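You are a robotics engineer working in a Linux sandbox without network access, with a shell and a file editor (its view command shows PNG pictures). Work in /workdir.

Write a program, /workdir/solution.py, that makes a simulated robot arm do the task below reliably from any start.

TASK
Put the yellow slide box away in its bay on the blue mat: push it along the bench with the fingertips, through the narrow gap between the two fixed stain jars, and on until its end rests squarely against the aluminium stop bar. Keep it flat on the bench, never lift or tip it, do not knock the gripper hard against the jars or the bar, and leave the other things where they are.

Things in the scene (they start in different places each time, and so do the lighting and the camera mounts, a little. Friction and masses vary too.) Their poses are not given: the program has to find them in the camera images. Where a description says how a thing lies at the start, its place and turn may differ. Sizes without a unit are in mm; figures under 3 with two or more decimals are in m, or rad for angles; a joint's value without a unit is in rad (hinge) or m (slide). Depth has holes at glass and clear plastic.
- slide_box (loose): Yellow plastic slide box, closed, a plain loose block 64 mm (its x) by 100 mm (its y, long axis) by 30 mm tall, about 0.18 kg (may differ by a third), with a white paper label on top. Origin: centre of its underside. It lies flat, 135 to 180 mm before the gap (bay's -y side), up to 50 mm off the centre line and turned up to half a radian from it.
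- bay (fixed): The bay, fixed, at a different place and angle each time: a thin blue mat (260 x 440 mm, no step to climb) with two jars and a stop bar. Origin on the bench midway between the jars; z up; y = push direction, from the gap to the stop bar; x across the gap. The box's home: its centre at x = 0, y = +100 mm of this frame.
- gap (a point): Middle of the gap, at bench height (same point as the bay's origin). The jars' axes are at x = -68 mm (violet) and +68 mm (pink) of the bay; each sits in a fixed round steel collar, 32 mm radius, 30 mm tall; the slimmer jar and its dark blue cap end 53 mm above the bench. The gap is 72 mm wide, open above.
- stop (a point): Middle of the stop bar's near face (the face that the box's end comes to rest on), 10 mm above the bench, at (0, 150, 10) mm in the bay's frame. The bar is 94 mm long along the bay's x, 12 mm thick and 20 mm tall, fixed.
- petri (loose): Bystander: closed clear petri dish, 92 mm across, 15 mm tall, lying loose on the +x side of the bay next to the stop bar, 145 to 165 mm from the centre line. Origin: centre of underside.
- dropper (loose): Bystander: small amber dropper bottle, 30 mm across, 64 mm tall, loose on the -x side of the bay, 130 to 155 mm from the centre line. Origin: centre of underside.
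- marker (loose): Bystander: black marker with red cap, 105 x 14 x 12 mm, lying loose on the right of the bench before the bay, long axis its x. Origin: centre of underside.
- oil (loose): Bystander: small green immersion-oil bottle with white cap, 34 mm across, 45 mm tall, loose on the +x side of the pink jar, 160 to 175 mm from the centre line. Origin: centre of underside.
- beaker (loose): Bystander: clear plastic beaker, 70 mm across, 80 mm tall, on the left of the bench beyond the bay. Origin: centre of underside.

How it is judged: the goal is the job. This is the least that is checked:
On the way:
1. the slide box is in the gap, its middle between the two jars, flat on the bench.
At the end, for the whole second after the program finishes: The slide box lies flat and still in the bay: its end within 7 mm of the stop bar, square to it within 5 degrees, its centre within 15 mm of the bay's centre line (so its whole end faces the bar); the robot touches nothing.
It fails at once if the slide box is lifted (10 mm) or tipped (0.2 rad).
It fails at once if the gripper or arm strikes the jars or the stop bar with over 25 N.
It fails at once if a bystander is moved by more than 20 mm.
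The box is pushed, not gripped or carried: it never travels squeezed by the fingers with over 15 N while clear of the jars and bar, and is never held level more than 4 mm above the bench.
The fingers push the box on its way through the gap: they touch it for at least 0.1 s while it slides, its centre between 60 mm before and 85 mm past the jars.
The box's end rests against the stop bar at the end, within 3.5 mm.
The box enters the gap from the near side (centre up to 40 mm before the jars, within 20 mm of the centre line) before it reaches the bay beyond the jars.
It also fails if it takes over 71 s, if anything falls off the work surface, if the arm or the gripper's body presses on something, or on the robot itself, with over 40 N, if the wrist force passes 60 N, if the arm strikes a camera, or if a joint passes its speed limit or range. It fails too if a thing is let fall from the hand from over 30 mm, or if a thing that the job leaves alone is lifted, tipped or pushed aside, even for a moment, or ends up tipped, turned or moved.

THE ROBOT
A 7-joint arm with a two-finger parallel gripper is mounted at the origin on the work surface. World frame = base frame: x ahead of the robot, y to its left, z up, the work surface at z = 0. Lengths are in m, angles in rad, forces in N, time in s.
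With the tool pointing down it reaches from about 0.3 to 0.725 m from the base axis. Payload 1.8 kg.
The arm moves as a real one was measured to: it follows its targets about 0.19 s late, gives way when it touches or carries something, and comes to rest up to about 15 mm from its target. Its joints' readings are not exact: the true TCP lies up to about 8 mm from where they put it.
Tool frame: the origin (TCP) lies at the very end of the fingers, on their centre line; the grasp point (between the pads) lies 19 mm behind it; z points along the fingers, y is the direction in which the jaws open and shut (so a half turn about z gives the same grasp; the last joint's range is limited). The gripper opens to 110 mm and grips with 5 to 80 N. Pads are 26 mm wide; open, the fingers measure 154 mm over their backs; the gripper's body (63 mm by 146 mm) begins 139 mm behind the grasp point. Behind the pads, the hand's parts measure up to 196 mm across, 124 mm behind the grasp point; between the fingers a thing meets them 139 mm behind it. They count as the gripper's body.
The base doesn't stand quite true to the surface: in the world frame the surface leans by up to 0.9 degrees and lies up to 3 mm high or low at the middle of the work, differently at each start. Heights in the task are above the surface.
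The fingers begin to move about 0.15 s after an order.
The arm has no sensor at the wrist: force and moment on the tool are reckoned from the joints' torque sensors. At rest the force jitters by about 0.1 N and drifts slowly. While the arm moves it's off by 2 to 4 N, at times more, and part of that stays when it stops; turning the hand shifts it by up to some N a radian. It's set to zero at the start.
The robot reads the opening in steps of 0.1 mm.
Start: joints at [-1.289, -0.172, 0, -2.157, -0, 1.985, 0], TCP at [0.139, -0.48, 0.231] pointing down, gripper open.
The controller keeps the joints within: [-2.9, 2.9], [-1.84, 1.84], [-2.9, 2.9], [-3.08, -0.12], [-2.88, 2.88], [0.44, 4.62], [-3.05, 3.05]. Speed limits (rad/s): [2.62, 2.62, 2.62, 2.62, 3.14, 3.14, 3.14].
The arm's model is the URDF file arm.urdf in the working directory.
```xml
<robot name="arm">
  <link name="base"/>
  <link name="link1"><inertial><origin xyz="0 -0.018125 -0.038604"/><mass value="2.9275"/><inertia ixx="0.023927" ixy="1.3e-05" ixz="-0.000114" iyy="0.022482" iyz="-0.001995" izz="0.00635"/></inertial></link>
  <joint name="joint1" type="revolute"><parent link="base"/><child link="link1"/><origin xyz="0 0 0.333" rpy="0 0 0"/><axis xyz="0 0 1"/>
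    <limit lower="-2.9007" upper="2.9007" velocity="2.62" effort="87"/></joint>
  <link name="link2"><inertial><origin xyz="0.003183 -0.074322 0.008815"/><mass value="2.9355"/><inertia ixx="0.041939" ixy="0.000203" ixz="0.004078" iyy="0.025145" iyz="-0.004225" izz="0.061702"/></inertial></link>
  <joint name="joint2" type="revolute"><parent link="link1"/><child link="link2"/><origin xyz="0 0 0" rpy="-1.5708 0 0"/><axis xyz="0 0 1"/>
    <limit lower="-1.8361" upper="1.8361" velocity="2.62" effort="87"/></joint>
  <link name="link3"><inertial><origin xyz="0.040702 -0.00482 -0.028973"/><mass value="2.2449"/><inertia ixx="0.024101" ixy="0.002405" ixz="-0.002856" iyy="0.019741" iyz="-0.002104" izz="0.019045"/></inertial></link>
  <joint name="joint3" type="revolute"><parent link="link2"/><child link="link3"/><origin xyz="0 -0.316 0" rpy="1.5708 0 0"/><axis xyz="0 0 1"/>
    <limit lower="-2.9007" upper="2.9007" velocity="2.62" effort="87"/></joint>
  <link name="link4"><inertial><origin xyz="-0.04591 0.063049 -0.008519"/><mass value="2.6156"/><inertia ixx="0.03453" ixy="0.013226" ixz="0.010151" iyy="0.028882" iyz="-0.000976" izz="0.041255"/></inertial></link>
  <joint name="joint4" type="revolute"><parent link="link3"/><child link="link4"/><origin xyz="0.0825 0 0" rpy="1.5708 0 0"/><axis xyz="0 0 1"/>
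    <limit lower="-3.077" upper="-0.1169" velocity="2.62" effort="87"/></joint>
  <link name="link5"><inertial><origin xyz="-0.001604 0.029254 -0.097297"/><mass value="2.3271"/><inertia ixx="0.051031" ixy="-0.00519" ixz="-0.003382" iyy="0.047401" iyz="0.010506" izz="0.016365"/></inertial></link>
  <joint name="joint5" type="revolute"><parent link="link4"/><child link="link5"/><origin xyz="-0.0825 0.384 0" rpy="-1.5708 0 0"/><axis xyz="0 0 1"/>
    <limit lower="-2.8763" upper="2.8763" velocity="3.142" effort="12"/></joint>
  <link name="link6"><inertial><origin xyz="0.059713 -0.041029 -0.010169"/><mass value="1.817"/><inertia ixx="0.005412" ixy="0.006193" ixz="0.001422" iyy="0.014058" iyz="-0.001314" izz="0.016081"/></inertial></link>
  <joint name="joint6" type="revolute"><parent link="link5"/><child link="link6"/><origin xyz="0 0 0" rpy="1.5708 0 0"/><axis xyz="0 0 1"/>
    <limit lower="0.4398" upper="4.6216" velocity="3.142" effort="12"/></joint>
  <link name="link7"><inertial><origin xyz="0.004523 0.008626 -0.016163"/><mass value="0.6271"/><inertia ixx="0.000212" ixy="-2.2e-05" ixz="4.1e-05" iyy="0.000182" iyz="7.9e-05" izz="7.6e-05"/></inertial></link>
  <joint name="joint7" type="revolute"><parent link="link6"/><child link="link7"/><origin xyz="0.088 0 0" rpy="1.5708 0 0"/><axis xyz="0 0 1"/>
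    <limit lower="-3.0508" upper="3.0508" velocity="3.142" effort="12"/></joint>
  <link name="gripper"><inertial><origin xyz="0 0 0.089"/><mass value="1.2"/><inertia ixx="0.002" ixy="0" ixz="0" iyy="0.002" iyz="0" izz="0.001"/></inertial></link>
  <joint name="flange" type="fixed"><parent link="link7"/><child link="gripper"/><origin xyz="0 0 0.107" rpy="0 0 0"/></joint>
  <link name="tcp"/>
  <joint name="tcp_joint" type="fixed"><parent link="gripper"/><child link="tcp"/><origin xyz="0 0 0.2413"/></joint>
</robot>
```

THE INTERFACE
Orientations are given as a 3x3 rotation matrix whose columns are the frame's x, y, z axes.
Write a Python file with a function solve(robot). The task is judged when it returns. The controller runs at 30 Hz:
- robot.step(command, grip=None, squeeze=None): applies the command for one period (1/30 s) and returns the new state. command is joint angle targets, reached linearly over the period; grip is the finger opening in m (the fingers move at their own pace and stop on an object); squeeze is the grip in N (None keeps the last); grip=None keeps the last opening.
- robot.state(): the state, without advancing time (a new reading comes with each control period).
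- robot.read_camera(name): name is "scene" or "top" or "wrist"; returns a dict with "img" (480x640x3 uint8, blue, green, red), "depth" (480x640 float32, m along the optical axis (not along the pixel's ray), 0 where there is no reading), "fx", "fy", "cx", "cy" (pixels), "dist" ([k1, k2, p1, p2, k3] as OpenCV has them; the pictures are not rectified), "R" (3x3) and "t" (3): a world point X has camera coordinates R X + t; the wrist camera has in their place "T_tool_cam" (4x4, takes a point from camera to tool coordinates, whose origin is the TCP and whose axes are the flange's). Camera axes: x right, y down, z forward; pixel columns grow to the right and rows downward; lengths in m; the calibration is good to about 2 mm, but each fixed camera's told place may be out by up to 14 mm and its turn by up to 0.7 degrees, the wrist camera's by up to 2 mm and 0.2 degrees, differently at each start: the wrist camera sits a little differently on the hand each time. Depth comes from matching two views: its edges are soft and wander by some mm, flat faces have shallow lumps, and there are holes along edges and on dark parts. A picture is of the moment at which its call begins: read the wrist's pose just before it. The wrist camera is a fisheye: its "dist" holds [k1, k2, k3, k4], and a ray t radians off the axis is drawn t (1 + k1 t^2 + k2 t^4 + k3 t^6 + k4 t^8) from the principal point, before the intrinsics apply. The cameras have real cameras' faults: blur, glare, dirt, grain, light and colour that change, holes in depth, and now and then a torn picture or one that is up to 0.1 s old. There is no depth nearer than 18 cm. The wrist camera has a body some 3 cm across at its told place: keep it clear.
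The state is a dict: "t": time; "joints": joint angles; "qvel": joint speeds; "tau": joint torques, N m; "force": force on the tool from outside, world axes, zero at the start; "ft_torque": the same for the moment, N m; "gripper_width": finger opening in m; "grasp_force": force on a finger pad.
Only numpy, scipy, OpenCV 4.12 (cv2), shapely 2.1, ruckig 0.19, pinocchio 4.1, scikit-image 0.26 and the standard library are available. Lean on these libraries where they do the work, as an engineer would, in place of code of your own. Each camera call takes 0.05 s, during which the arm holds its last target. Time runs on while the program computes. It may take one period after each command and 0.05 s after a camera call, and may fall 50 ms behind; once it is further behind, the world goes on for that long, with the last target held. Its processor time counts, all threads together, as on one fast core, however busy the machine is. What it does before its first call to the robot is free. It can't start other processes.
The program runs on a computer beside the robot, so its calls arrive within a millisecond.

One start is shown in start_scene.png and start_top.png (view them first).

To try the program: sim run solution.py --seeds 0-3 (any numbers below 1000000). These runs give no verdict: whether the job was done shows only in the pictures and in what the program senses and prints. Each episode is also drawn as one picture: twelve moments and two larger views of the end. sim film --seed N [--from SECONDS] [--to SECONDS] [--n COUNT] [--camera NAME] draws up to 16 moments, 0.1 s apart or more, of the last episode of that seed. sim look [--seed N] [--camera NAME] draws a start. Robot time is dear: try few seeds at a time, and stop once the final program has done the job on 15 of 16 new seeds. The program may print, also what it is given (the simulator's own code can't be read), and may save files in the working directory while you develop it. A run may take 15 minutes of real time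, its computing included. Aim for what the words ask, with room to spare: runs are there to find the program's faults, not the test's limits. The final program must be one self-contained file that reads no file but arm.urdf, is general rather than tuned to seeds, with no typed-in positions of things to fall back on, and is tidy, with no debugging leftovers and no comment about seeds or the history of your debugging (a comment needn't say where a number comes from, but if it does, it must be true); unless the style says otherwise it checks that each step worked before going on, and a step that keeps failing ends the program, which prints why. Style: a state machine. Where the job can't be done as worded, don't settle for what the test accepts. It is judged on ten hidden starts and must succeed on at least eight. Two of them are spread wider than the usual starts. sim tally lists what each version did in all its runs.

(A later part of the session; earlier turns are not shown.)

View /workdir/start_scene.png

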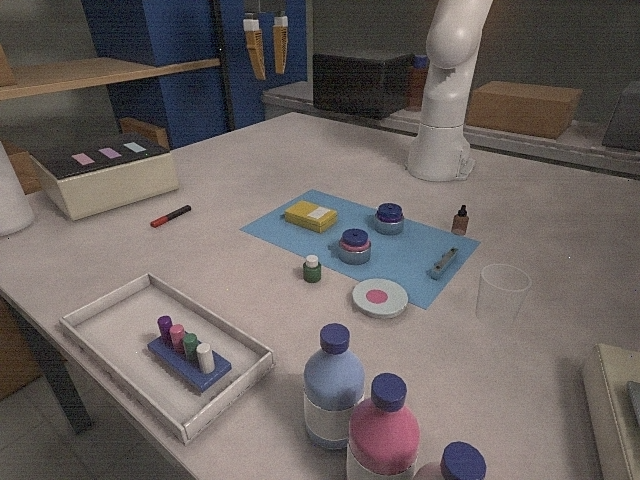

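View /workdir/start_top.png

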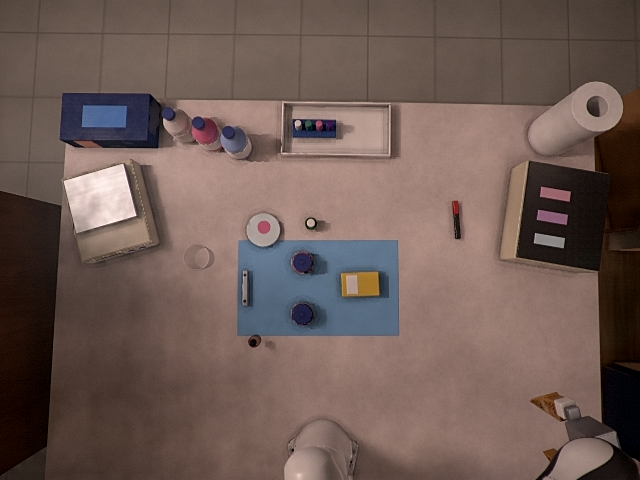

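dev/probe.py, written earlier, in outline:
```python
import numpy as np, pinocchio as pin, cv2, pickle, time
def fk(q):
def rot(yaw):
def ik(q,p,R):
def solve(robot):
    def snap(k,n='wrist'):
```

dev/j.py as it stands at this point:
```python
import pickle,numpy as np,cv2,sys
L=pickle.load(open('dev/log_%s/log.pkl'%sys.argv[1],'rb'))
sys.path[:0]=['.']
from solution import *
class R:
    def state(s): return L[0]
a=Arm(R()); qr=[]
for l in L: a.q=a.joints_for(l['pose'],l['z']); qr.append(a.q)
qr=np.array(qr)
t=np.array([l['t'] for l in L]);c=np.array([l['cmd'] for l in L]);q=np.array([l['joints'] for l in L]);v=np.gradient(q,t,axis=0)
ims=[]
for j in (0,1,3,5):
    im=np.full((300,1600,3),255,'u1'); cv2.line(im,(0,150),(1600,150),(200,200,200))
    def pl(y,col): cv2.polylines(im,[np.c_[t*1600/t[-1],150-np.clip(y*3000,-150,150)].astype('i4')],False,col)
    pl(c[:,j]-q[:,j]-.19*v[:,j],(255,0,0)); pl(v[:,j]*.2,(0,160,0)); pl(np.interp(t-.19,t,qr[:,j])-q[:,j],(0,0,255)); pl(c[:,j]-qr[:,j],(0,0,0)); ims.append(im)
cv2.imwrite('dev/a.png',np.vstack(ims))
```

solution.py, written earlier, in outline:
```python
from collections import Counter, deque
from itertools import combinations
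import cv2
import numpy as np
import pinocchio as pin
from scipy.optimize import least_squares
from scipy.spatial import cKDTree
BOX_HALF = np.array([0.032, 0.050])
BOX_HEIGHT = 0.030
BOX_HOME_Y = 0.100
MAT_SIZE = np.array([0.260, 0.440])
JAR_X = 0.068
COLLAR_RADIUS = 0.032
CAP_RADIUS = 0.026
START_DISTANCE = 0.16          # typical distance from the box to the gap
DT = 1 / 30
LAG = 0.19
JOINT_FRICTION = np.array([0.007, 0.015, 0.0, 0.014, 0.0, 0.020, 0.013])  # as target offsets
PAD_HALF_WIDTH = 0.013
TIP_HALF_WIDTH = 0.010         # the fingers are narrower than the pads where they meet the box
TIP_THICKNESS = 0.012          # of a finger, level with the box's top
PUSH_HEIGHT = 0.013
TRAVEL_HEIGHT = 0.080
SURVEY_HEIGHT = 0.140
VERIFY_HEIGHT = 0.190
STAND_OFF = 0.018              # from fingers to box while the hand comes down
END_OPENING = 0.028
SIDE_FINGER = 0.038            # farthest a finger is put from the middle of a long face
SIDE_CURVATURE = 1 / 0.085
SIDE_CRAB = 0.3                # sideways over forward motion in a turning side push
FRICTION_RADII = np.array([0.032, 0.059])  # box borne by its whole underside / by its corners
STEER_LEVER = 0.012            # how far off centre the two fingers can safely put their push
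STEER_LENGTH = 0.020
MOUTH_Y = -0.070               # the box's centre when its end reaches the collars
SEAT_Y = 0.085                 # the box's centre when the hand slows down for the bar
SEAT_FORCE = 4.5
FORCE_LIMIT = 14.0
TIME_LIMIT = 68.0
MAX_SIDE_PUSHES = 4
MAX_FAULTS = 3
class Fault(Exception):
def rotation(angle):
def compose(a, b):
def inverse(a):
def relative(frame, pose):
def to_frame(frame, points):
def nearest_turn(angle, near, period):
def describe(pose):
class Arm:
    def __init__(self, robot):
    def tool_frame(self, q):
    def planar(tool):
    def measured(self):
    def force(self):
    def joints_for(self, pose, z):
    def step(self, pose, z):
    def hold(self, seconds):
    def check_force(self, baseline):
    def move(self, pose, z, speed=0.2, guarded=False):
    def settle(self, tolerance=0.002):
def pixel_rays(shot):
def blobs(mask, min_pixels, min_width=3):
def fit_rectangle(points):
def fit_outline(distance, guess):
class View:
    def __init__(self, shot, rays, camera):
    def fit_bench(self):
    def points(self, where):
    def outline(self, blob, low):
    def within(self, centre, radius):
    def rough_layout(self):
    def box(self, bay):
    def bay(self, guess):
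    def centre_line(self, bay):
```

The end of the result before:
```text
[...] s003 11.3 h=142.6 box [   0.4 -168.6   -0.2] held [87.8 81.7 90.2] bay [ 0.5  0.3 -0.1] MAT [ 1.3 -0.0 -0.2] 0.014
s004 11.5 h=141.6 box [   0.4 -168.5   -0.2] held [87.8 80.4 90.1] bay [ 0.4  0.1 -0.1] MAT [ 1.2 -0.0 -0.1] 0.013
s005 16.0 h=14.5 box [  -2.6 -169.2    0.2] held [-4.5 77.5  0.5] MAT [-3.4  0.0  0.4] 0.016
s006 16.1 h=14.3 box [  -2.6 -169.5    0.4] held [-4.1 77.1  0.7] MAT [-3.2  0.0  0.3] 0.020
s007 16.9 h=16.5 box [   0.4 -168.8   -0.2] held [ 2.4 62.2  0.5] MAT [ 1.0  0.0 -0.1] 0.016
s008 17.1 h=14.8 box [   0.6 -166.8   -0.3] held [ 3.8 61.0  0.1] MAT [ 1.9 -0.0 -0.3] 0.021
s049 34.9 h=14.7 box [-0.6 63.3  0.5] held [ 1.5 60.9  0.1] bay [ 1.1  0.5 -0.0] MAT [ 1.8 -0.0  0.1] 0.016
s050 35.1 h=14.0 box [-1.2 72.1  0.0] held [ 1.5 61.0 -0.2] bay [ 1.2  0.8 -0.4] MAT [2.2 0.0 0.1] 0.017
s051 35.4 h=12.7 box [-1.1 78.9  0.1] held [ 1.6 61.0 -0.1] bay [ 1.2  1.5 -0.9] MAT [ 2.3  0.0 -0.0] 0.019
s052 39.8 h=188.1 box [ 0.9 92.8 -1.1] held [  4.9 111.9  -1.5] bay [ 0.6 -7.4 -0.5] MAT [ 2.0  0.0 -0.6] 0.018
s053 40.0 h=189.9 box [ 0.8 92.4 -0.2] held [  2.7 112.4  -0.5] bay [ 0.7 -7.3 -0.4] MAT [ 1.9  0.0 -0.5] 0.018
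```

```bash
cd /workdir; rm -r dev/log_*; cat solution.py dev/tail.py > dev/run.py; sim run dev/run.py --seeds 4-6
cat > dev/sum.py <<'E'
import pickle,sys,glob,numpy as np
sys.path[:0]=['.','dev']
from solution import *
from probe import fk
np.set_printoptions(precision=1,suppress=True,linewidth=180,floatmode='fixed')
import os
for d in sorted(glob.glob('dev/log_*'),key=os.path.getmtime):
    L=[l for l in pickle.load(open(d+'/log.pkl','rb')) if l['bay'] is not None]
    t=np.array([l['t'] for l in L]); P=np.array([fk(l['joints'])[:3,3] for l in L]); R=np.array([[*l['pose'][:2],l['z']] for l in L])
    h=np.array([p[2]-l['bench']@[p[0],p[1],1] for p,l in zip(P,L)])
    E=P-np.c_[[np.interp(t-.19,t,R[:,i]) for i in range(3)]].T
    low=h<.035; n=np.linalg.norm(E[:,:2],axis=1)*low
    sys.argv=['',d[8:]]
    from an import shots
    X=[];nb=0;nm=0
    for f,st,c,bay,T,v in shots(d):
        try: b=v.box(bay)
        except Fault: nb+=1; continue
        if T[2,3]>.05: continue
        try: m=v.centre_line(bay)
        except Fault: nm+=1; continue
        b=relative(m,b); hd=relative(m,Arm.planar(T))
        X.append([*b,*hd])
    X=np.array(X); g=X[(X[:,1]>-.06)&(X[:,1]<.09)]
    print(d,'min h %.1f'%(h.min()*1e3),'max low xy err %.1f at %.1f'%(n.max()*1e3,t[n.argmax()]),'nobox',nb,'nomat',nm,'in gap max|box x,th, hand x|',abs(g[:,[0,2,3]]).max(0)*[1e3,57.3,1e3] if len(g) else '')
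E
python dev/sum.py
```

```text
seed 4: ran (38.68 s)
  peaks (forces smoothed over 0.04 s; joint_speed as a share of its limit): {'wrist_N': 7.48, 'joint_speed': 0.53}
  printed:
    [  4.2 s] box at x +42.4 mm, y -156.8 mm, -1.2 deg
    [ 16.2 s] box at x -3.0 mm, y -162.1 mm, +0.5 deg
    [ 33.8 s] stopped pushing at 5.0 N
    [ 37.3 s] done: box at x -2.6 mm, y +99.7 mm, +0.2 deg
    dev/log_7955
seed 5: ran (38.4 s)
  peaks (forces smoothed over 0.04 s; joint_speed as a share of its limit): {'wrist_N': 6.23, 'joint_speed': 0.51}
  printed:
    [  4.0 s] box at x -44.5 mm, y -161.1 mm, -25.8 deg
    [ 15.1 s] box at x +4.3 mm, y -180.0 mm, -0.9 deg
    [ 33.4 s] stopped pushing at 4.7 N
    [ 37.0 s] done: box at x -1.0 mm, y +100.0 mm, -0.2 deg
    dev/log_3728
seed 6: ran (38.98 s)
  peaks (forces smoothed over 0.04 s; joint_speed as a share of its limit): {'wrist_N': 6.76, 'joint_speed': 0.51}
  printed:
    [  4.5 s] box at x +48.6 mm, y -150.9 mm, -9.3 deg
    [ 17.0 s] box at x -5.8 mm, y -150.1 mm, +0.5 deg
    [ 34.0 s] stopped pushing at 4.5 N
    [ 37.6 s] done: box at x -1.9 mm, y +99.6 mm, +0.0 deg
    dev/log_24605
seed 4 drawn, picture: /workdir/pics/film_8_4.png
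seed 5 drawn, picture: /workdir/pics/film_8_5.png
seed 6 drawn, picture: /workdir/pics/film_8_6.png
3 run
dev/log_24605 min h 5.1 max low xy err 11.6 at 14.2 nobox 0 nomat 0 in gap max|box x,th, hand x| [3.4 0.2 2.2]
dev/log_7955 min h 7.1 max low xy err 10.4 at 13.3 nobox 0 nomat 0 in gap max|box x,th, hand x| [2.1 0.3 1.6]
dev/log_3728 min h 6.4 max low xy err 9.5 at 34.7 nobox 0 nomat 0 in gap max|box x,th, hand x| [3.0 0.4 3.1]
```

```bash
cd /workdir; python dev/an.py 24605 sl 5 | cut -c1-150 | awk '/^s/ || ($1>6 && $1<24) || $1>32'; python dev/j.py 24605
```

View /workdir/pics/film_8_6.png

```text
s001 4.4 h=131.6 box [  54.6 -138.8   -8.4] held [ 58.4 115.7  81.5] bay [ 3.7 11.3  0.8] MAT [3.5 0.0 0.9] 0.017
s002 4.5 h=131.5 box [  54.3 -138.8   -8.5] held [ 58.5 116.2  81.4] bay [ 3.5 11.3  0.9] MAT [3.2 0.0 0.9] 0.019
s003 16.9 h=141.3 box [  -5.0 -150.8    0.5] held [75.3 47.3 90.5] bay [ 0.7 -0.8  0.1] MAT [ 0.5 -0.0  0.0] 0.016
s004 17.0 h=141.3 box [  -5.0 -150.6    0.5] held [75.3 47.0 90.5] bay [ 0.6 -0.6  0.0] MAT [0.4 0.0 0.0] 0.017
s005 22.2 h=14.0 box [  -8.6 -150.4    0.2] held [-3.5 78.0 -0.3] MAT [-3.7  0.0  0.2] 0.019
s006 22.4 h=15.3 box [  -8.6 -150.4    0.2] held [-4.2 78.3 -0.3] MAT [-3.9  0.0  0.3] 0.019
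s007 23.3 h=11.9 box [  -5.4 -149.2    0.4] held [-1.2 61.1 -0.2] MAT [-1.0  0.0  0.5] 0.016
s008 23.5 h=13.4 box [  -5.5 -145.9    0.1] held [-1.6 60.8 -0.0] MAT [-0.4  0.0  0.2] 0.015
s009 23.8 h=13.4 box [  -3.9 -140.1   -0.0] held [-1.7 60.9  0.0] MAT [0.1 0.0 0.1] 0.016
s010 24.0 h=13.4 box [  -2.7 -134.2   -0.0] held [-1.6 60.9  0.0] MAT [0.2 0.0 0.0] 0.016
s011 24.3 h=13.4 box [  -2.3 -129.6   -0.0] held [-1.6 60.9  0.1] MAT [ 0.2 -0.0  0.1] 0.016
s012 24.5 h=13.4 box [  -1.5 -123.3    0.1] held [-1.5 60.9  0.2] MAT [0.2 0.0 0.1] 0.015
s013 24.8 h=13.4 box [  -1.1 -117.9   -0.2] held [-1.5 60.9 -0.0] MAT [0.4 0.0 0.0] 0.016
s014 25.0 h=13.3 box [  -0.8 -112.5    0.1] held [-1.5 60.9  0.2] MAT [0.3 0.0 0.0] 0.016
s015 25.3 h=13.3 box [  -0.6 -106.6   -0.1] held [-1.6 60.8  0.0] MAT [ 0.5  0.0 -0.1] 0.015
s016 25.5 h=13.3 box [  -0.6 -101.1   -0.2] held [-1.7 60.8 -0.1] MAT [0.2 0.0 0.0] 0.015
s017 25.8 h=13.3 box [ -0.3 -95.5   0.0] held [-1.5 60.8  0.1] MAT [ 0.2 -0.0  0.1] 0.016
s018 26.0 h=13.3 box [ -0.2 -89.7  -0.1] held [-1.5 60.9 -0.0] MAT [0.3 0.0 0.0] 0.017
s019 26.3 h=13.2 box [ -0.1 -84.2  -0.0] held [-1.5 60.8  0.1] MAT [ 0.4  0.0 -0.0] 0.016
s020 26.5 h=13.3 box [ -0.1 -78.6   0.2] held [-1.5 60.8  0.2] MAT [ 0.5  0.0 -0.1] 0.016
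s021 26.8 h=13.3 box [ -0.1 -72.9   0.1] held [-1.6 60.9  0.1] MAT [ 0.4  0.0 -0.1] 0.016
s022 27.0 h=13.3 box [ -0.1 -67.4   0.0] held [-1.6 60.8  0.0] MAT [0.2 0.0 0.1] 0.016
s023 27.3 h=13.3 box [ -0.1 -61.5  -0.0] held [-1.6 61.0  0.1] MAT [ 0.5  0.0 -0.1] 0.012
s024 27.5 h=13.3 box [  0.0 -56.1  -0.0] held [-1.5 60.9  0.0] MAT [0.2 0.0 0.1] 0.012
s025 27.8 h=13.3 box [ -0.1 -50.4   0.0] held [-1.6 60.9  0.1] MAT [ 0.4  0.0 -0.1] 0.011
s026 28.0 h=13.2 box [  0.0 -44.7   0.1] held [-1.5 60.9  0.1] MAT [0.3 0.0 0.0] 0.011
s027 28.3 h=13.2 box [  0.1 -39.2  -0.0] held [-1.5 60.7  0.0] MAT [0.3 0.0 0.0] 0.010
s028 28.5 h=13.2 box [  0.0 -31.4   0.1] held [-1.6 60.8  0.2] MAT [ 0.3 -0.0  0.0] 0.010
s029 28.8 h=13.2 box [  0.1 -23.0  -0.0] held [-1.6 60.8  0.0] MAT [ 0.4  0.0 -0.0] 0.010
s030 29.0 h=13.2 box [ -0.1 -15.1   0.0] held [-1.6 61.0  0.1] MAT [0.4 0.0 0.1] 0.010
s031 29.3 h=13.2 box [-0.1 -7.0 -0.2] held [-1.6 60.9 -0.1] bay [0.6 2.0 0.1] MAT [ 0.4  0.0 -0.1] 0.010
s032 29.5 h=13.2 box [-0.1  1.0  0.1] held [-1.5 60.8  0.2] bay [0.6 4.0 0.1] MAT [0.4 0.0 0.0] 0.011
s033 29.8 h=12.9 box [-0.4  8.9  0.2] held [-1.4 60.8  0.3] bay [0.8 2.6 0.0] MAT [0.4 0.0 0.1] 0.010
s034 30.0 h=12.8 box [-0.7 17.1  0.1] held [-1.6 60.9  0.2] bay [ 0.7  2.7 -0.0] MAT [0.5 0.0 0.0] 0.010
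s035 30.3 h=12.8 box [-0.7 25.0 -0.0] held [-1.4 60.9  0.1] bay [ 0.8  2.8 -0.1] MAT [0.5 0.0 0.0] 0.010
s036 30.5 h=13.2 box [-0.6 33.2  0.1] held [-1.5 60.8  0.3] bay [ 0.6  3.0 -0.0] MAT [ 0.4  0.0 -0.0] 0.010
s037 30.8 h=12.3 box [-1.2 41.0  0.2] held [-1.1 60.8  0.4] bay [ 0.6  3.1 -0.1] MAT [ 0.4 -0.0  0.0] 0.010
s038 31.0 h=11.4 box [-2.2 49.0 -0.2] held [-1.0 60.9 -0.1] bay [ 0.5  3.5 -0.2] MAT [ 0.4  0.0 -0.0] 0.011
s039 31.3 h=11.6 box [-2.8 57.1  0.1] held [-1.3 60.9  0.3] bay [ 0.5  3.7 -0.4] MAT [ 0.5  0.0 -0.1] 0.010
s040 31.5 h=12.1 box [-1.8 65.3  0.1] held [-1.4 60.9  0.2] bay [ 0.6  4.1 -0.2] MAT [0.4 0.0 0.0] 0.010
s041 31.8 h=12.3 box [-1.2 73.0 -0.1] held [-1.4 60.6  0.0] bay [ 0.8  4.1 -0.3] MAT [0.5 0.0 0.0] 0.010
s042 32.0 h=12.4 box [-1.1 81.2  0.2] held [-1.4 60.8  0.4] bay [ 1.0  4.2 -0.3] MAT [ 0.4 -0.0 -0.0] 0.010
s043 37.5 h=193.8 box [-0.7 95.9 -0.4] held [ -0.8 117.7  -0.3] bay [ 0.4 -3.7 -0.5] MAT [ 0.2 -0.0 -0.4] 0.010
s044 37.6 h=191.7 box [-0.8 96.3 -0.4] held [ -0.3 118.1  -0.3] bay [ 0.3 -3.4 -0.5] MAT [ 0.2  0.0 -0.4] 0.010
6.02 [ 106.1 -159.9  -99.2] [  90.4 -155.6  -98.7] 80.5 76.8 [-3.7  0.4 -0.7] 76.0
6.18 [ 107.8 -160.6  -99.3] [ 103.7 -159.9  -99.2] 80.0 76.1 [-3.1  0.5 -0.5] 76.0
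6.35 [ 107.8 -160.6  -99.3] [ 108.7 -161.0  -99.4] 80.0 78.7 [-3.5  0.9 -0.2] 76.0
6.52 [ 107.8 -160.6  -99.3] [ 109.2 -160.5  -99.3] 80.0 79.3 [-3.7  0.5 -0.7] 76.0
6.68 [ 107.8 -160.6  -99.3] [ 109.2 -160.4  -99.3] 79.4 79.3 [-3.5  0.4 -0.6] 76.0
6.85 [ 107.8 -160.6  -99.3] [ 106.3 -160.1  -99.3] 76.6 75.1 [-2.2  0.5  0.6] 76.0
7.02 [ 107.8 -160.6  -99.3] [ 102.7 -159.6  -99.4] 71.1 67.9 [-2.7  0.6  0.9] 76.0
7.18 [ 107.8 -160.6  -99.3] [ 104.2 -159.9  -99.4] 63.0 63.1 [-3.3  0.0  1.6] 76.0
7.35 [ 107.8 -160.6  -99.3] [ 104.3 -159.9  -99.4] 53.0 56.0 [-3.2 -0.0  2.2] 76.0
7.52 [ 107.8 -160.6  -99.3] [ 103.4 -159.7  -99.4] 42.2 44.6 [-2.8 -0.4  1.7] 76.0
7.68 [ 107.8 -160.6  -99.3] [ 103.5 -159.7  -99.4] 31.9 32.7 [-2.5 -0.0  1.8] 76.0
7.85 [ 107.8 -160.6  -99.3] [ 103.8 -159.8  -99.4] 23.3 23.0 [-2.5  0.5  1.7] 76.0
8.02 [ 107.8 -160.6  -99.3] [ 103.8 -159.8  -99.4] 17.2 15.0 [-2.6  0.2  1.9] 76.0
8.18 [ 107.8 -160.6  -99.3] [ 103.6 -159.8  -99.4] 14.0 8.7 [-3.1 -0.3  1.7] 76.0
8.35 [ 107.8 -160.6  -99.3] [ 103.8 -159.8  -99.4] 13.0 5.5 [-3.1  0.1  1.4] 76.0
8.52 [ 107.8 -160.6  -99.3] [ 104.8 -160.0  -99.4] 13.0 5.3 [-3.4  0.2  1.3] 76.0
8.68 [ 107.8 -160.6  -99.3] [ 106.4 -160.3  -99.4] 13.0 5.6 [-3.8  0.6  1.0] 76.0
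8.85 [ 107.8 -160.6  -99.3] [ 107.1 -160.4  -99.4] 13.0 6.6 [-4.0  0.4  0.4] 76.0
9.02 [ 107.8 -160.6  -99.3] [ 108.6 -160.7  -99.4] 13.0 9.9 [-3.5  0.7 -0.2] 76.0
9.18 [ 107.8 -160.6  -99.3] [ 109.9 -160.9  -99.4] 13.0 12.6 [-3.5  0.3 -0.7] 76.0
9.35 [ 107.8 -160.6  -99.3] [ 110.0 -160.9  -99.4] 13.0 12.8 [-3.3  0.0 -0.8] 76.0
9.52 [ 107.8 -160.6  -99.3] [ 110.0 -160.9  -99.4] 13.0 12.8 [-3.3 -0.1 -0.8] 76.0
9.68 [ 107.8 -160.6  -99.3] [ 110.0 -160.9  -99.4] 13.0 12.8 [-3.2 -0.0 -0.7] 76.0
9.85 [ 107.8 -160.6  -99.3] [ 110.0 -160.9  -99.4] 13.0 12.8 [-3.3 -0.1 -0.9] 76.0
10.02 [ 107.6 -160.5  -99.3] [ 110.0 -160.9  -99.4] 13.0 12.8 [-3.2 -0.0 -0.9] 76.0
10.18 [ 105.9 -160.2  -99.3] [ 110.1 -160.9  -99.4] 13.0 12.9 [-3.3  0.0 -0.9] 76.0
10.35 [ 102.5 -159.7  -99.3] [ 110.9 -161.1  -99.4] 13.0 14.7 [-3.2 -0.1 -0.8] 76.0
10.52 [  97.7 -158.9  -99.3] [ 107.8 -160.6  -99.4] 13.0 15.3 [-2.1 -0.3  0.1] 76.0
10.68 [  91.9 -158.0  -99.3] [ 100.9 -159.9  -99.4] 13.0 13.7 [-2.6 -0.2  0.7] 76.0
10.85 [  85.9 -153.3  -96.1] [  94.2 -157.9  -98.8] 13.0 13.1 [-2.6 -1.5  0.5] 76.0
11.02 [  79.1 -147.1  -91.3] [  89.5 -149.6  -95.4] 13.0 14.4 [-3.5 -1.6 -0.2] 76.0
11.18 [  71.9 -145.6  -90.0] [  82.3 -144.1  -91.6] 13.0 14.6 [-1.6 -0.6  0.4] 76.0
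11.35 [  64.8 -145.6  -90.0] [  73.2 -147.3  -90.4] 13.0 14.1 [-1.6 -0.7  0.8] 76.0
11.52 [  58.1 -145.6  -90.0] [  64.7 -150.5  -90.0] 13.0 13.5 [-1.4 -0.9  0.8] 76.0
11.68 [  52.2 -145.6  -90.0] [  58.1 -149.7  -90.0] 13.0 13.6 [-1.4 -1.8  0.5] 76.0
11.85 [  47.4 -145.6  -90.0] [  52.1 -148.6  -90.1] 13.0 13.5 [-1.3 -1.1  0.6] 76.0
12.02 [  43.9 -145.6  -90.0] [  47.0 -148.2  -90.1] 13.0 13.6 [-1.9 -0.6  0.5] 76.0
12.18 [  42.2 -145.6  -90.0] [  43.2 -148.4  -90.1] 13.0 13.5 [-2.1 -1.0  0.1] 76.0
12.35 [  42.0 -145.6  -90.0] [  41.2 -148.3  -90.1] 13.0 13.6 [-2.2 -1.4  0.5] 76.0
12.52 [  42.0 -145.6  -90.0] [  40.9 -148.3  -90.1] 13.0 13.6 [-2.1 -1.5  0.6] 76.0
12.68 [  42.0 -145.6  -90.0] [  40.9 -148.3  -90.1] 13.0 13.5 [-2.1 -1.5  0.6] 76.0
12.85 [  42.0 -145.6  -90.0] [  40.9 -148.3  -90.1] 13.0 13.6 [-2.2 -1.7  0.5] 76.0
13.02 [  42.0 -145.6  -90.0] [  41.1 -147.6  -90.0] 13.0 13.6 [-2.7 -1.6  0.5] 76.0
13.18 [  42.0 -145.6  -90.0] [  41.3 -146.1  -89.8] 13.0 13.6 [-3.1 -1.9  0.2] 76.0
13.35 [  43.5 -145.6  -90.0] [  41.4 -145.7  -89.8] 13.7 13.6 [-3.1 -2.3  0.5] 76.0
13.52 [  47.2 -145.6  -90.0] [  40.1 -145.4  -89.8] 15.6 12.1 [-2.3 -2.0  0.6] 76.0
13.68 [  49.8 -145.6  -90.0] [  40.4 -145.4  -89.8] 16.9 12.4 [-3.4 -2.2  0.1] 76.0
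13.85 [  50.0 -145.6  -90.0] [  44.8 -145.5  -89.8] 17.1 15.7 [-4.0 -1.8 -0.2] 76.0
14.02 [  50.0 -145.6  -90.0] [  53.2 -146.0  -89.9] 20.9 21.2 [-4.2 -1.4 -1.4] 76.0
14.18 [  50.0 -145.6  -90.0] [  61.5 -147.4  -89.9] 32.1 31.4 [-3.1 -0.8 -1.2] 76.0
14.35 [  50.0 -145.6  -90.0] [  58.4 -146.8  -90.0] 48.5 39.9 [-2.6 -0.3 -1.9] 76.0
14.52 [  50.0 -145.6  -90.0] [  57.5 -146.7  -90.0] 64.9 54.9 [-3.6 -0.5 -1.6] 76.0
14.68 [  50.0 -145.6  -90.0] [  58.0 -146.8  -90.0] 76.1 74.5 [-3.1 -0.8  0.0] 76.0
14.85 [  50.0 -145.6  -90.0] [  57.2 -146.6  -90.0] 79.9 87.2 [-3.3 -0.9  0.6] 76.0
15.02 [  49.6 -145.3  -90.0] [  55.7 -146.3  -90.0] 80.3 89.1 [-2.4 -0.8  0.2] 76.0
15.18 [  43.5 -140.9  -90.0] [  47.4 -144.7  -90.0] 84.0 84.0 [-2.1 -1.2  1.6] 76.0
15.35 [  28.0 -129.9  -90.0] [  41.0 -140.5  -90.0] 93.4 80.7 [-1.5 -2.1  0.3] 76.0
15.52 [   5.5 -114.0  -90.0] [  31.9 -130.0  -90.0] 107.0 90.2 [-1.5 -2.1 -0.3] 76.0
15.68 [-18.3 -97.1 -90.0] [   9.6 -112.5  -89.9] 121.5 107.4 [-1.7 -0.7 -0.1] 76.0
15.85 [-37.2 -83.7 -90.0] [-15.9 -95.0 -89.9] 132.9 124.5 [-1.1 -0.3 -0.9] 76.0
16.02 [-47.0 -76.7 -90.0] [-39.2 -82.4 -90.0] 138.9 135.4 [-2.1 -1.0 -0.4] 76.0
16.18 [-48.8 -75.4 -90.0] [-53.8 -76.3 -90.0] 140.0 138.1 [-3.1 -1.0  0.5] 76.0
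16.35 [-48.8 -75.4 -90.0] [-56.1 -75.4 -90.0] 140.0 138.4 [-2.8 -1.5  0.0] 76.0
16.52 [-48.8 -75.4 -90.0] [-56.1 -75.3 -90.0] 140.0 138.4 [-2.6 -1.4  0.4] 76.0
16.68 [-48.8 -75.4 -90.0] [-54.8 -75.4 -90.1] 140.0 139.6 [-3.2 -1.1 -0.0] 76.0
16.85 [-48.8 -75.4 -90.0] [-52.7 -75.5 -90.0] 140.0 141.3 [-3.7 -1.6 -0.2] 76.0
17.12 [-49.5 -74.8 -90.0] [-52.7 -74.5 -90.0] 139.6 140.9 [-3.7 -1.4 -0.1] 76.0
17.28 [-49.4 -75.4 -89.7] [-52.5 -74.5 -90.0] 139.4 140.0 [-3.9 -1.2  0.1] 66.9
17.45 [-48.3 -79.1 -87.5] [-49.1 -76.1 -89.7] 137.9 140.7 [-4.0 -0.3  0.3] 30.0
17.62 [-45.8 -87.7 -82.4] [-47.0 -80.3 -87.2] 134.6 139.9 [-3.9  0.6 -0.2] 28.1
17.78 [ -41.8 -101.3  -74.3] [-45.9 -88.6 -81.9] 129.3 135.5 [-3.9  0.7  0.3] 28.0
17.95 [ -36.6 -119.4  -63.7] [ -41.9 -102.8  -73.8] 122.3 129.6 [-4.0  0.9 -0.1] 28.0
18.12 [ -30.5 -140.4  -51.3] [ -36.3 -121.4  -63.2] 114.1 122.8 [-4.4  0.2  0.1] 28.0
18.28 [ -24.2 -162.4  -38.3] [ -30.1 -142.5  -50.9] 105.5 114.7 [-4.4 -0.5  1.6] 28.0
18.45 [ -18.1 -183.4  -25.9] [ -23.9 -164.2  -38.0] 97.4 105.7 [-3.9 -1.4  0.3] 28.0
18.62 [ -12.8 -201.5  -15.2] [ -17.9 -185.0  -25.8] 90.3 97.1 [-4.7 -1.8  0.5] 28.0
18.78 [  -8.9 -215.2   -7.2] [ -12.5 -202.8  -15.3] 85.0 89.9 [-3.4 -3.0  0.4] 28.0
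18.95 [  -6.4 -223.7   -2.1] [  -8.3 -216.0   -7.4] 81.7 84.4 [-3.7 -2.6  0.5] 28.0
19.12 [  -5.3 -227.5    0.1] [  -5.6 -224.1   -2.4] 80.2 81.0 [-3.0 -2.8  0.4] 28.0
19.28 [  -5.2 -228.1    0.5] [  -4.1 -227.3    0.0] 80.0 79.6 [-2.5 -2.2  0.6] 28.0
19.45 [  -5.2 -228.1    0.5] [  -3.6 -227.5    0.8] 80.0 79.6 [-2.5 -2.2  0.8] 28.0
19.62 [  -5.2 -228.1    0.5] [  -3.6 -227.6    0.8] 80.0 79.6 [-2.4 -2.4  0.6] 28.0
19.78 [  -5.2 -228.1    0.5] [  -3.9 -228.2    0.7] 79.4 79.5 [-2.2 -2.4  1.3] 28.0
19.95 [  -5.2 -228.1    0.5] [  -7.2 -227.5    0.7] 76.6 74.8 [-1.5 -3.5  1.9] 28.0
20.12 [  -5.2 -228.1    0.5] [ -11.7 -225.9    0.7] 71.1 67.2 [-2.3 -2.8  1.2] 28.0
20.28 [  -5.2 -228.1    0.5] [  -9.5 -226.7    0.7] 63.0 63.7 [-3.0 -2.7  2.0] 28.0
20.45 [  -5.2 -228.1    0.5] [  -9.0 -226.8    0.7] 53.0 57.4 [-2.9 -2.9  2.3] 28.0
20.62 [  -5.2 -228.1    0.5] [  -9.7 -226.6    0.7] 42.2 46.1 [-3.2 -4.4  2.0] 28.0
20.78 [  -5.2 -228.1    0.5] [  -9.6 -226.6    0.7] 31.9 34.4 [-3.2 -3.8  1.6] 28.0
20.95 [  -5.2 -228.1    0.5] [  -9.5 -226.7    0.7] 23.3 24.5 [-3.1 -3.8  1.0] 28.0
21.12 [  -5.2 -228.1    0.5] [  -9.5 -226.7    0.7] 17.2 16.5 [-3.0 -4.7  0.9] 28.0
21.28 [  -5.2 -228.1    0.5] [  -9.4 -226.7    0.7] 14.0 10.4 [-2.9 -4.3  1.1] 28.0
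21.45 [  -5.2 -228.1    0.5] [  -9.1 -226.8    0.7] 13.0 7.3 [-3.1 -4.4  1.3] 28.0
21.62 [  -5.2 -228.1    0.5] [  -8.4 -227.1    0.6] 13.0 6.9 [-3.2 -4.1  1.0] 28.0
21.78 [  -5.2 -228.1    0.5] [  -6.9 -227.5    0.6] 13.0 7.3 [-3.4 -4.2  0.8] 28.0
21.95 [  -5.2 -228.1    0.5] [  -6.5 -227.8    0.5] 13.0 7.5 [-3.5 -4.0  0.4] 28.0
22.12 [  -5.2 -228.1    0.5] [  -5.6 -228.0    0.5] 13.0 9.0 [-3.8 -3.6 -0.2] 28.0
22.33 [  -5.2 -228.1    0.5] [  -3.9 -228.6    0.5] 13.0 12.3 [-4.0 -3.5 -0.3] 28.0
22.55 [  -2.1 -227.3    0.7] [  -0.4 -228.4    0.7] 15.7 15.6 [-4.1 -3.7 -0.8] 28.0
22.72 [  -3.0 -223.1    0.6] [   0.5 -226.0    0.9] 14.9 15.7 [-4.0 -4.0 -0.7] 28.0
22.88 [  -4.5 -216.5    0.5] [   1.9 -222.5    0.8] 13.7 15.7 [-3.9 -4.5  0.1] 28.0
23.05 [  -5.2 -213.2    0.5] [   1.0 -217.6    0.6] 13.0 14.3 [-3.1 -4.9  0.9] 28.0
23.22 [  -4.7 -210.3    0.4] [  -2.6 -211.9    0.6] 13.0 12.3 [-2.7 -5.1  0.8] 28.0
23.43 [  -4.2 -205.6    0.1] [  -4.2 -207.9    0.2] 12.9 12.9 [-3.6 -5.8  0.4] 28.0
23.65 [  -3.3 -200.9    0.0] [  -3.3 -204.3   -0.0] 13.0 13.5 [-3.8 -6.2  0.6] 28.0
23.87 [  -2.6 -196.2   -0.0] [  -1.8 -198.7   -0.0] 12.9 13.5 [-3.9 -5.8  0.3] 28.0
32.18 [ 0.5 27.4 -0.1] [ 0.1 25.3 -0.1] 13.0 12.7 [-4.9 -4.9 -0.1] 28.0
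32.35 [ 0.5 29.4 -0.1] [ 0.4 28.7 -0.1] 13.0 12.9 [-5.0 -5.1  0.1] 28.0
32.52 [ 0.5 31.4 -0.1] [ 0.5 30.1 -0.1] 13.0 13.0 [-4.8 -5.1  0.3] 28.0
32.68 [ 0.5 33.4 -0.1] [ 0.5 31.5 -0.1] 13.0 13.0 [-4.9 -5.3  0.3] 28.0
32.85 [ 0.5 35.4 -0.1] [ 0.4 34.0 -0.1] 13.0 13.0 [-4.4 -4.7  0.5] 28.0
33.02 [ 0.5 37.4 -0.1] [ 0.4 36.2 -0.1] 13.0 13.0 [-4.3 -4.9  0.2] 28.0
33.18 [ 0.5 39.4 -0.1] [ 0.5 38.0 -0.1] 13.0 13.0 [-4.4 -4.8 -0.1] 28.0
33.35 [ 0.5 41.4 -0.1] [ 0.5 39.8 -0.1] 13.0 13.1 [-4.2 -5.1  0.3] 28.0
33.52 [ 0.5 43.4 -0.1] [ 0.5 42.0 -0.1] 13.0 13.1 [-3.7 -7.1  0.6] 28.0
33.68 [ 0.5 45.4 -0.1] [ 0.6 42.0 -0.2] 13.0 13.1 [-4.2 -6.3  0.6] 28.0
33.85 [ 0.5 47.4 -0.1] [ 0.6 42.1 -0.2] 13.0 13.1 [-4.2 -8.4  1.2] 28.0
34.02 [ 0.5 49.4 -0.1] [ 0.6 42.3 -0.3] 13.0 13.1 [ -4.2 -10.7   1.5] 28.0
34.18 [ 0.5 47.7 -0.1] [ 0.6 42.2 -0.3] 13.0 13.1 [-4.2 -9.6  1.4] 28.0
34.35 [ 0.5 41.4 -0.1] [ 0.5 42.1 -0.3] 12.9 13.1 [-3.8 -9.0  1.5] 28.0
34.52 [ 0.5 35.0 -0.1] [ 0.7 41.9 -0.2] 12.9 13.2 [-4.1 -5.6  0.3] 28.0
34.68 [ 0.5 33.4 -0.1] [ 2.6 40.8 -0.0] 12.9 14.7 [-4.3 -2.9  0.4] 28.0
34.85 [ 0.5 33.4 -0.1] [ 4.1 35.3 -0.1] 14.4 15.6 [-4.6 -2.6  0.2] 28.0
35.02 [ 0.5 33.4 -0.1] [ 3.1 30.7 -0.2] 22.6 15.4 [-4.7 -3.5 -1.1] 28.0
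35.18 [ 0.5 33.4 -0.1] [ 8.6 34.1  0.0] 37.6 26.3 [-4.4 -3.5 -1.8] 28.0
35.35 [ 0.5 33.4 -0.1] [ 9.0 36.3  0.2] 55.3 44.8 [-3.6 -2.6 -1.9] 28.0
35.52 [ 0.5 33.4 -0.1] [ 7.6 35.3  0.2] 70.3 63.4 [-3.5 -2.6 -1.8] 28.0
35.68 [ 0.5 33.4 -0.1] [ 7.0 34.3  0.1] 78.4 78.4 [-2.8 -3.9 -1.4] 28.0
35.85 [ 0.5 33.4 -0.1] [ 6.8 34.2  0.1] 80.0 86.5 [-3.1 -3.7 -0.9] 28.0
36.02 [ 0.4 32.2 -0.1] [ 5.8 34.0  0.1] 82.4 87.3 [-2.9 -3.4 -1.1] 28.0
36.18 [ 0.4 26.2 -0.1] [ 5.9 32.5 -0.1] 94.8 88.7 [-3.3 -2.6 -1.9] 28.0
36.35 [ 0.3 14.9 -0.1] [ 6.4 26.3 -0.2] 118.1 99.6 [-3.4 -2.9 -2.8] 28.0
36.52 [ 0.2  1.2 -0.0] [ 6.8 13.8 -0.2] 146.4 124.6 [-3.2 -2.7 -1.8] 28.0
36.68 [  0.1 -10.9  -0.0] [ 5.9 -1.3 -0.3] 171.2 156.6 [-1.7 -3.7 -1.2] 28.0
36.85 [  0.0 -18.1  -0.0] [  4.1 -13.5  -0.3] 186.1 182.9 [-2.7 -3.7 -0.7] 28.0
37.02 [  0.0 -20.0  -0.0] [  3.4 -20.1  -0.2] 190.0 196.2 [-2.8 -3.7 -0.8] 28.0
37.18 [  0.0 -20.0   0.0] [  2.5 -21.7  -0.2] 190.0 198.0 [-2.7 -3.2 -1.4] 28.0
37.35 [  0.0 -20.0   0.0] [  0.7 -21.8  -0.1] 190.0 196.6 [-2.2 -3.9 -0.7] 28.0
37.52 [  0.0 -20.0   0.0] [ -0.1 -21.8  -0.1] 190.0 193.4 [-2.8 -4.2  0.2] 28.0
```

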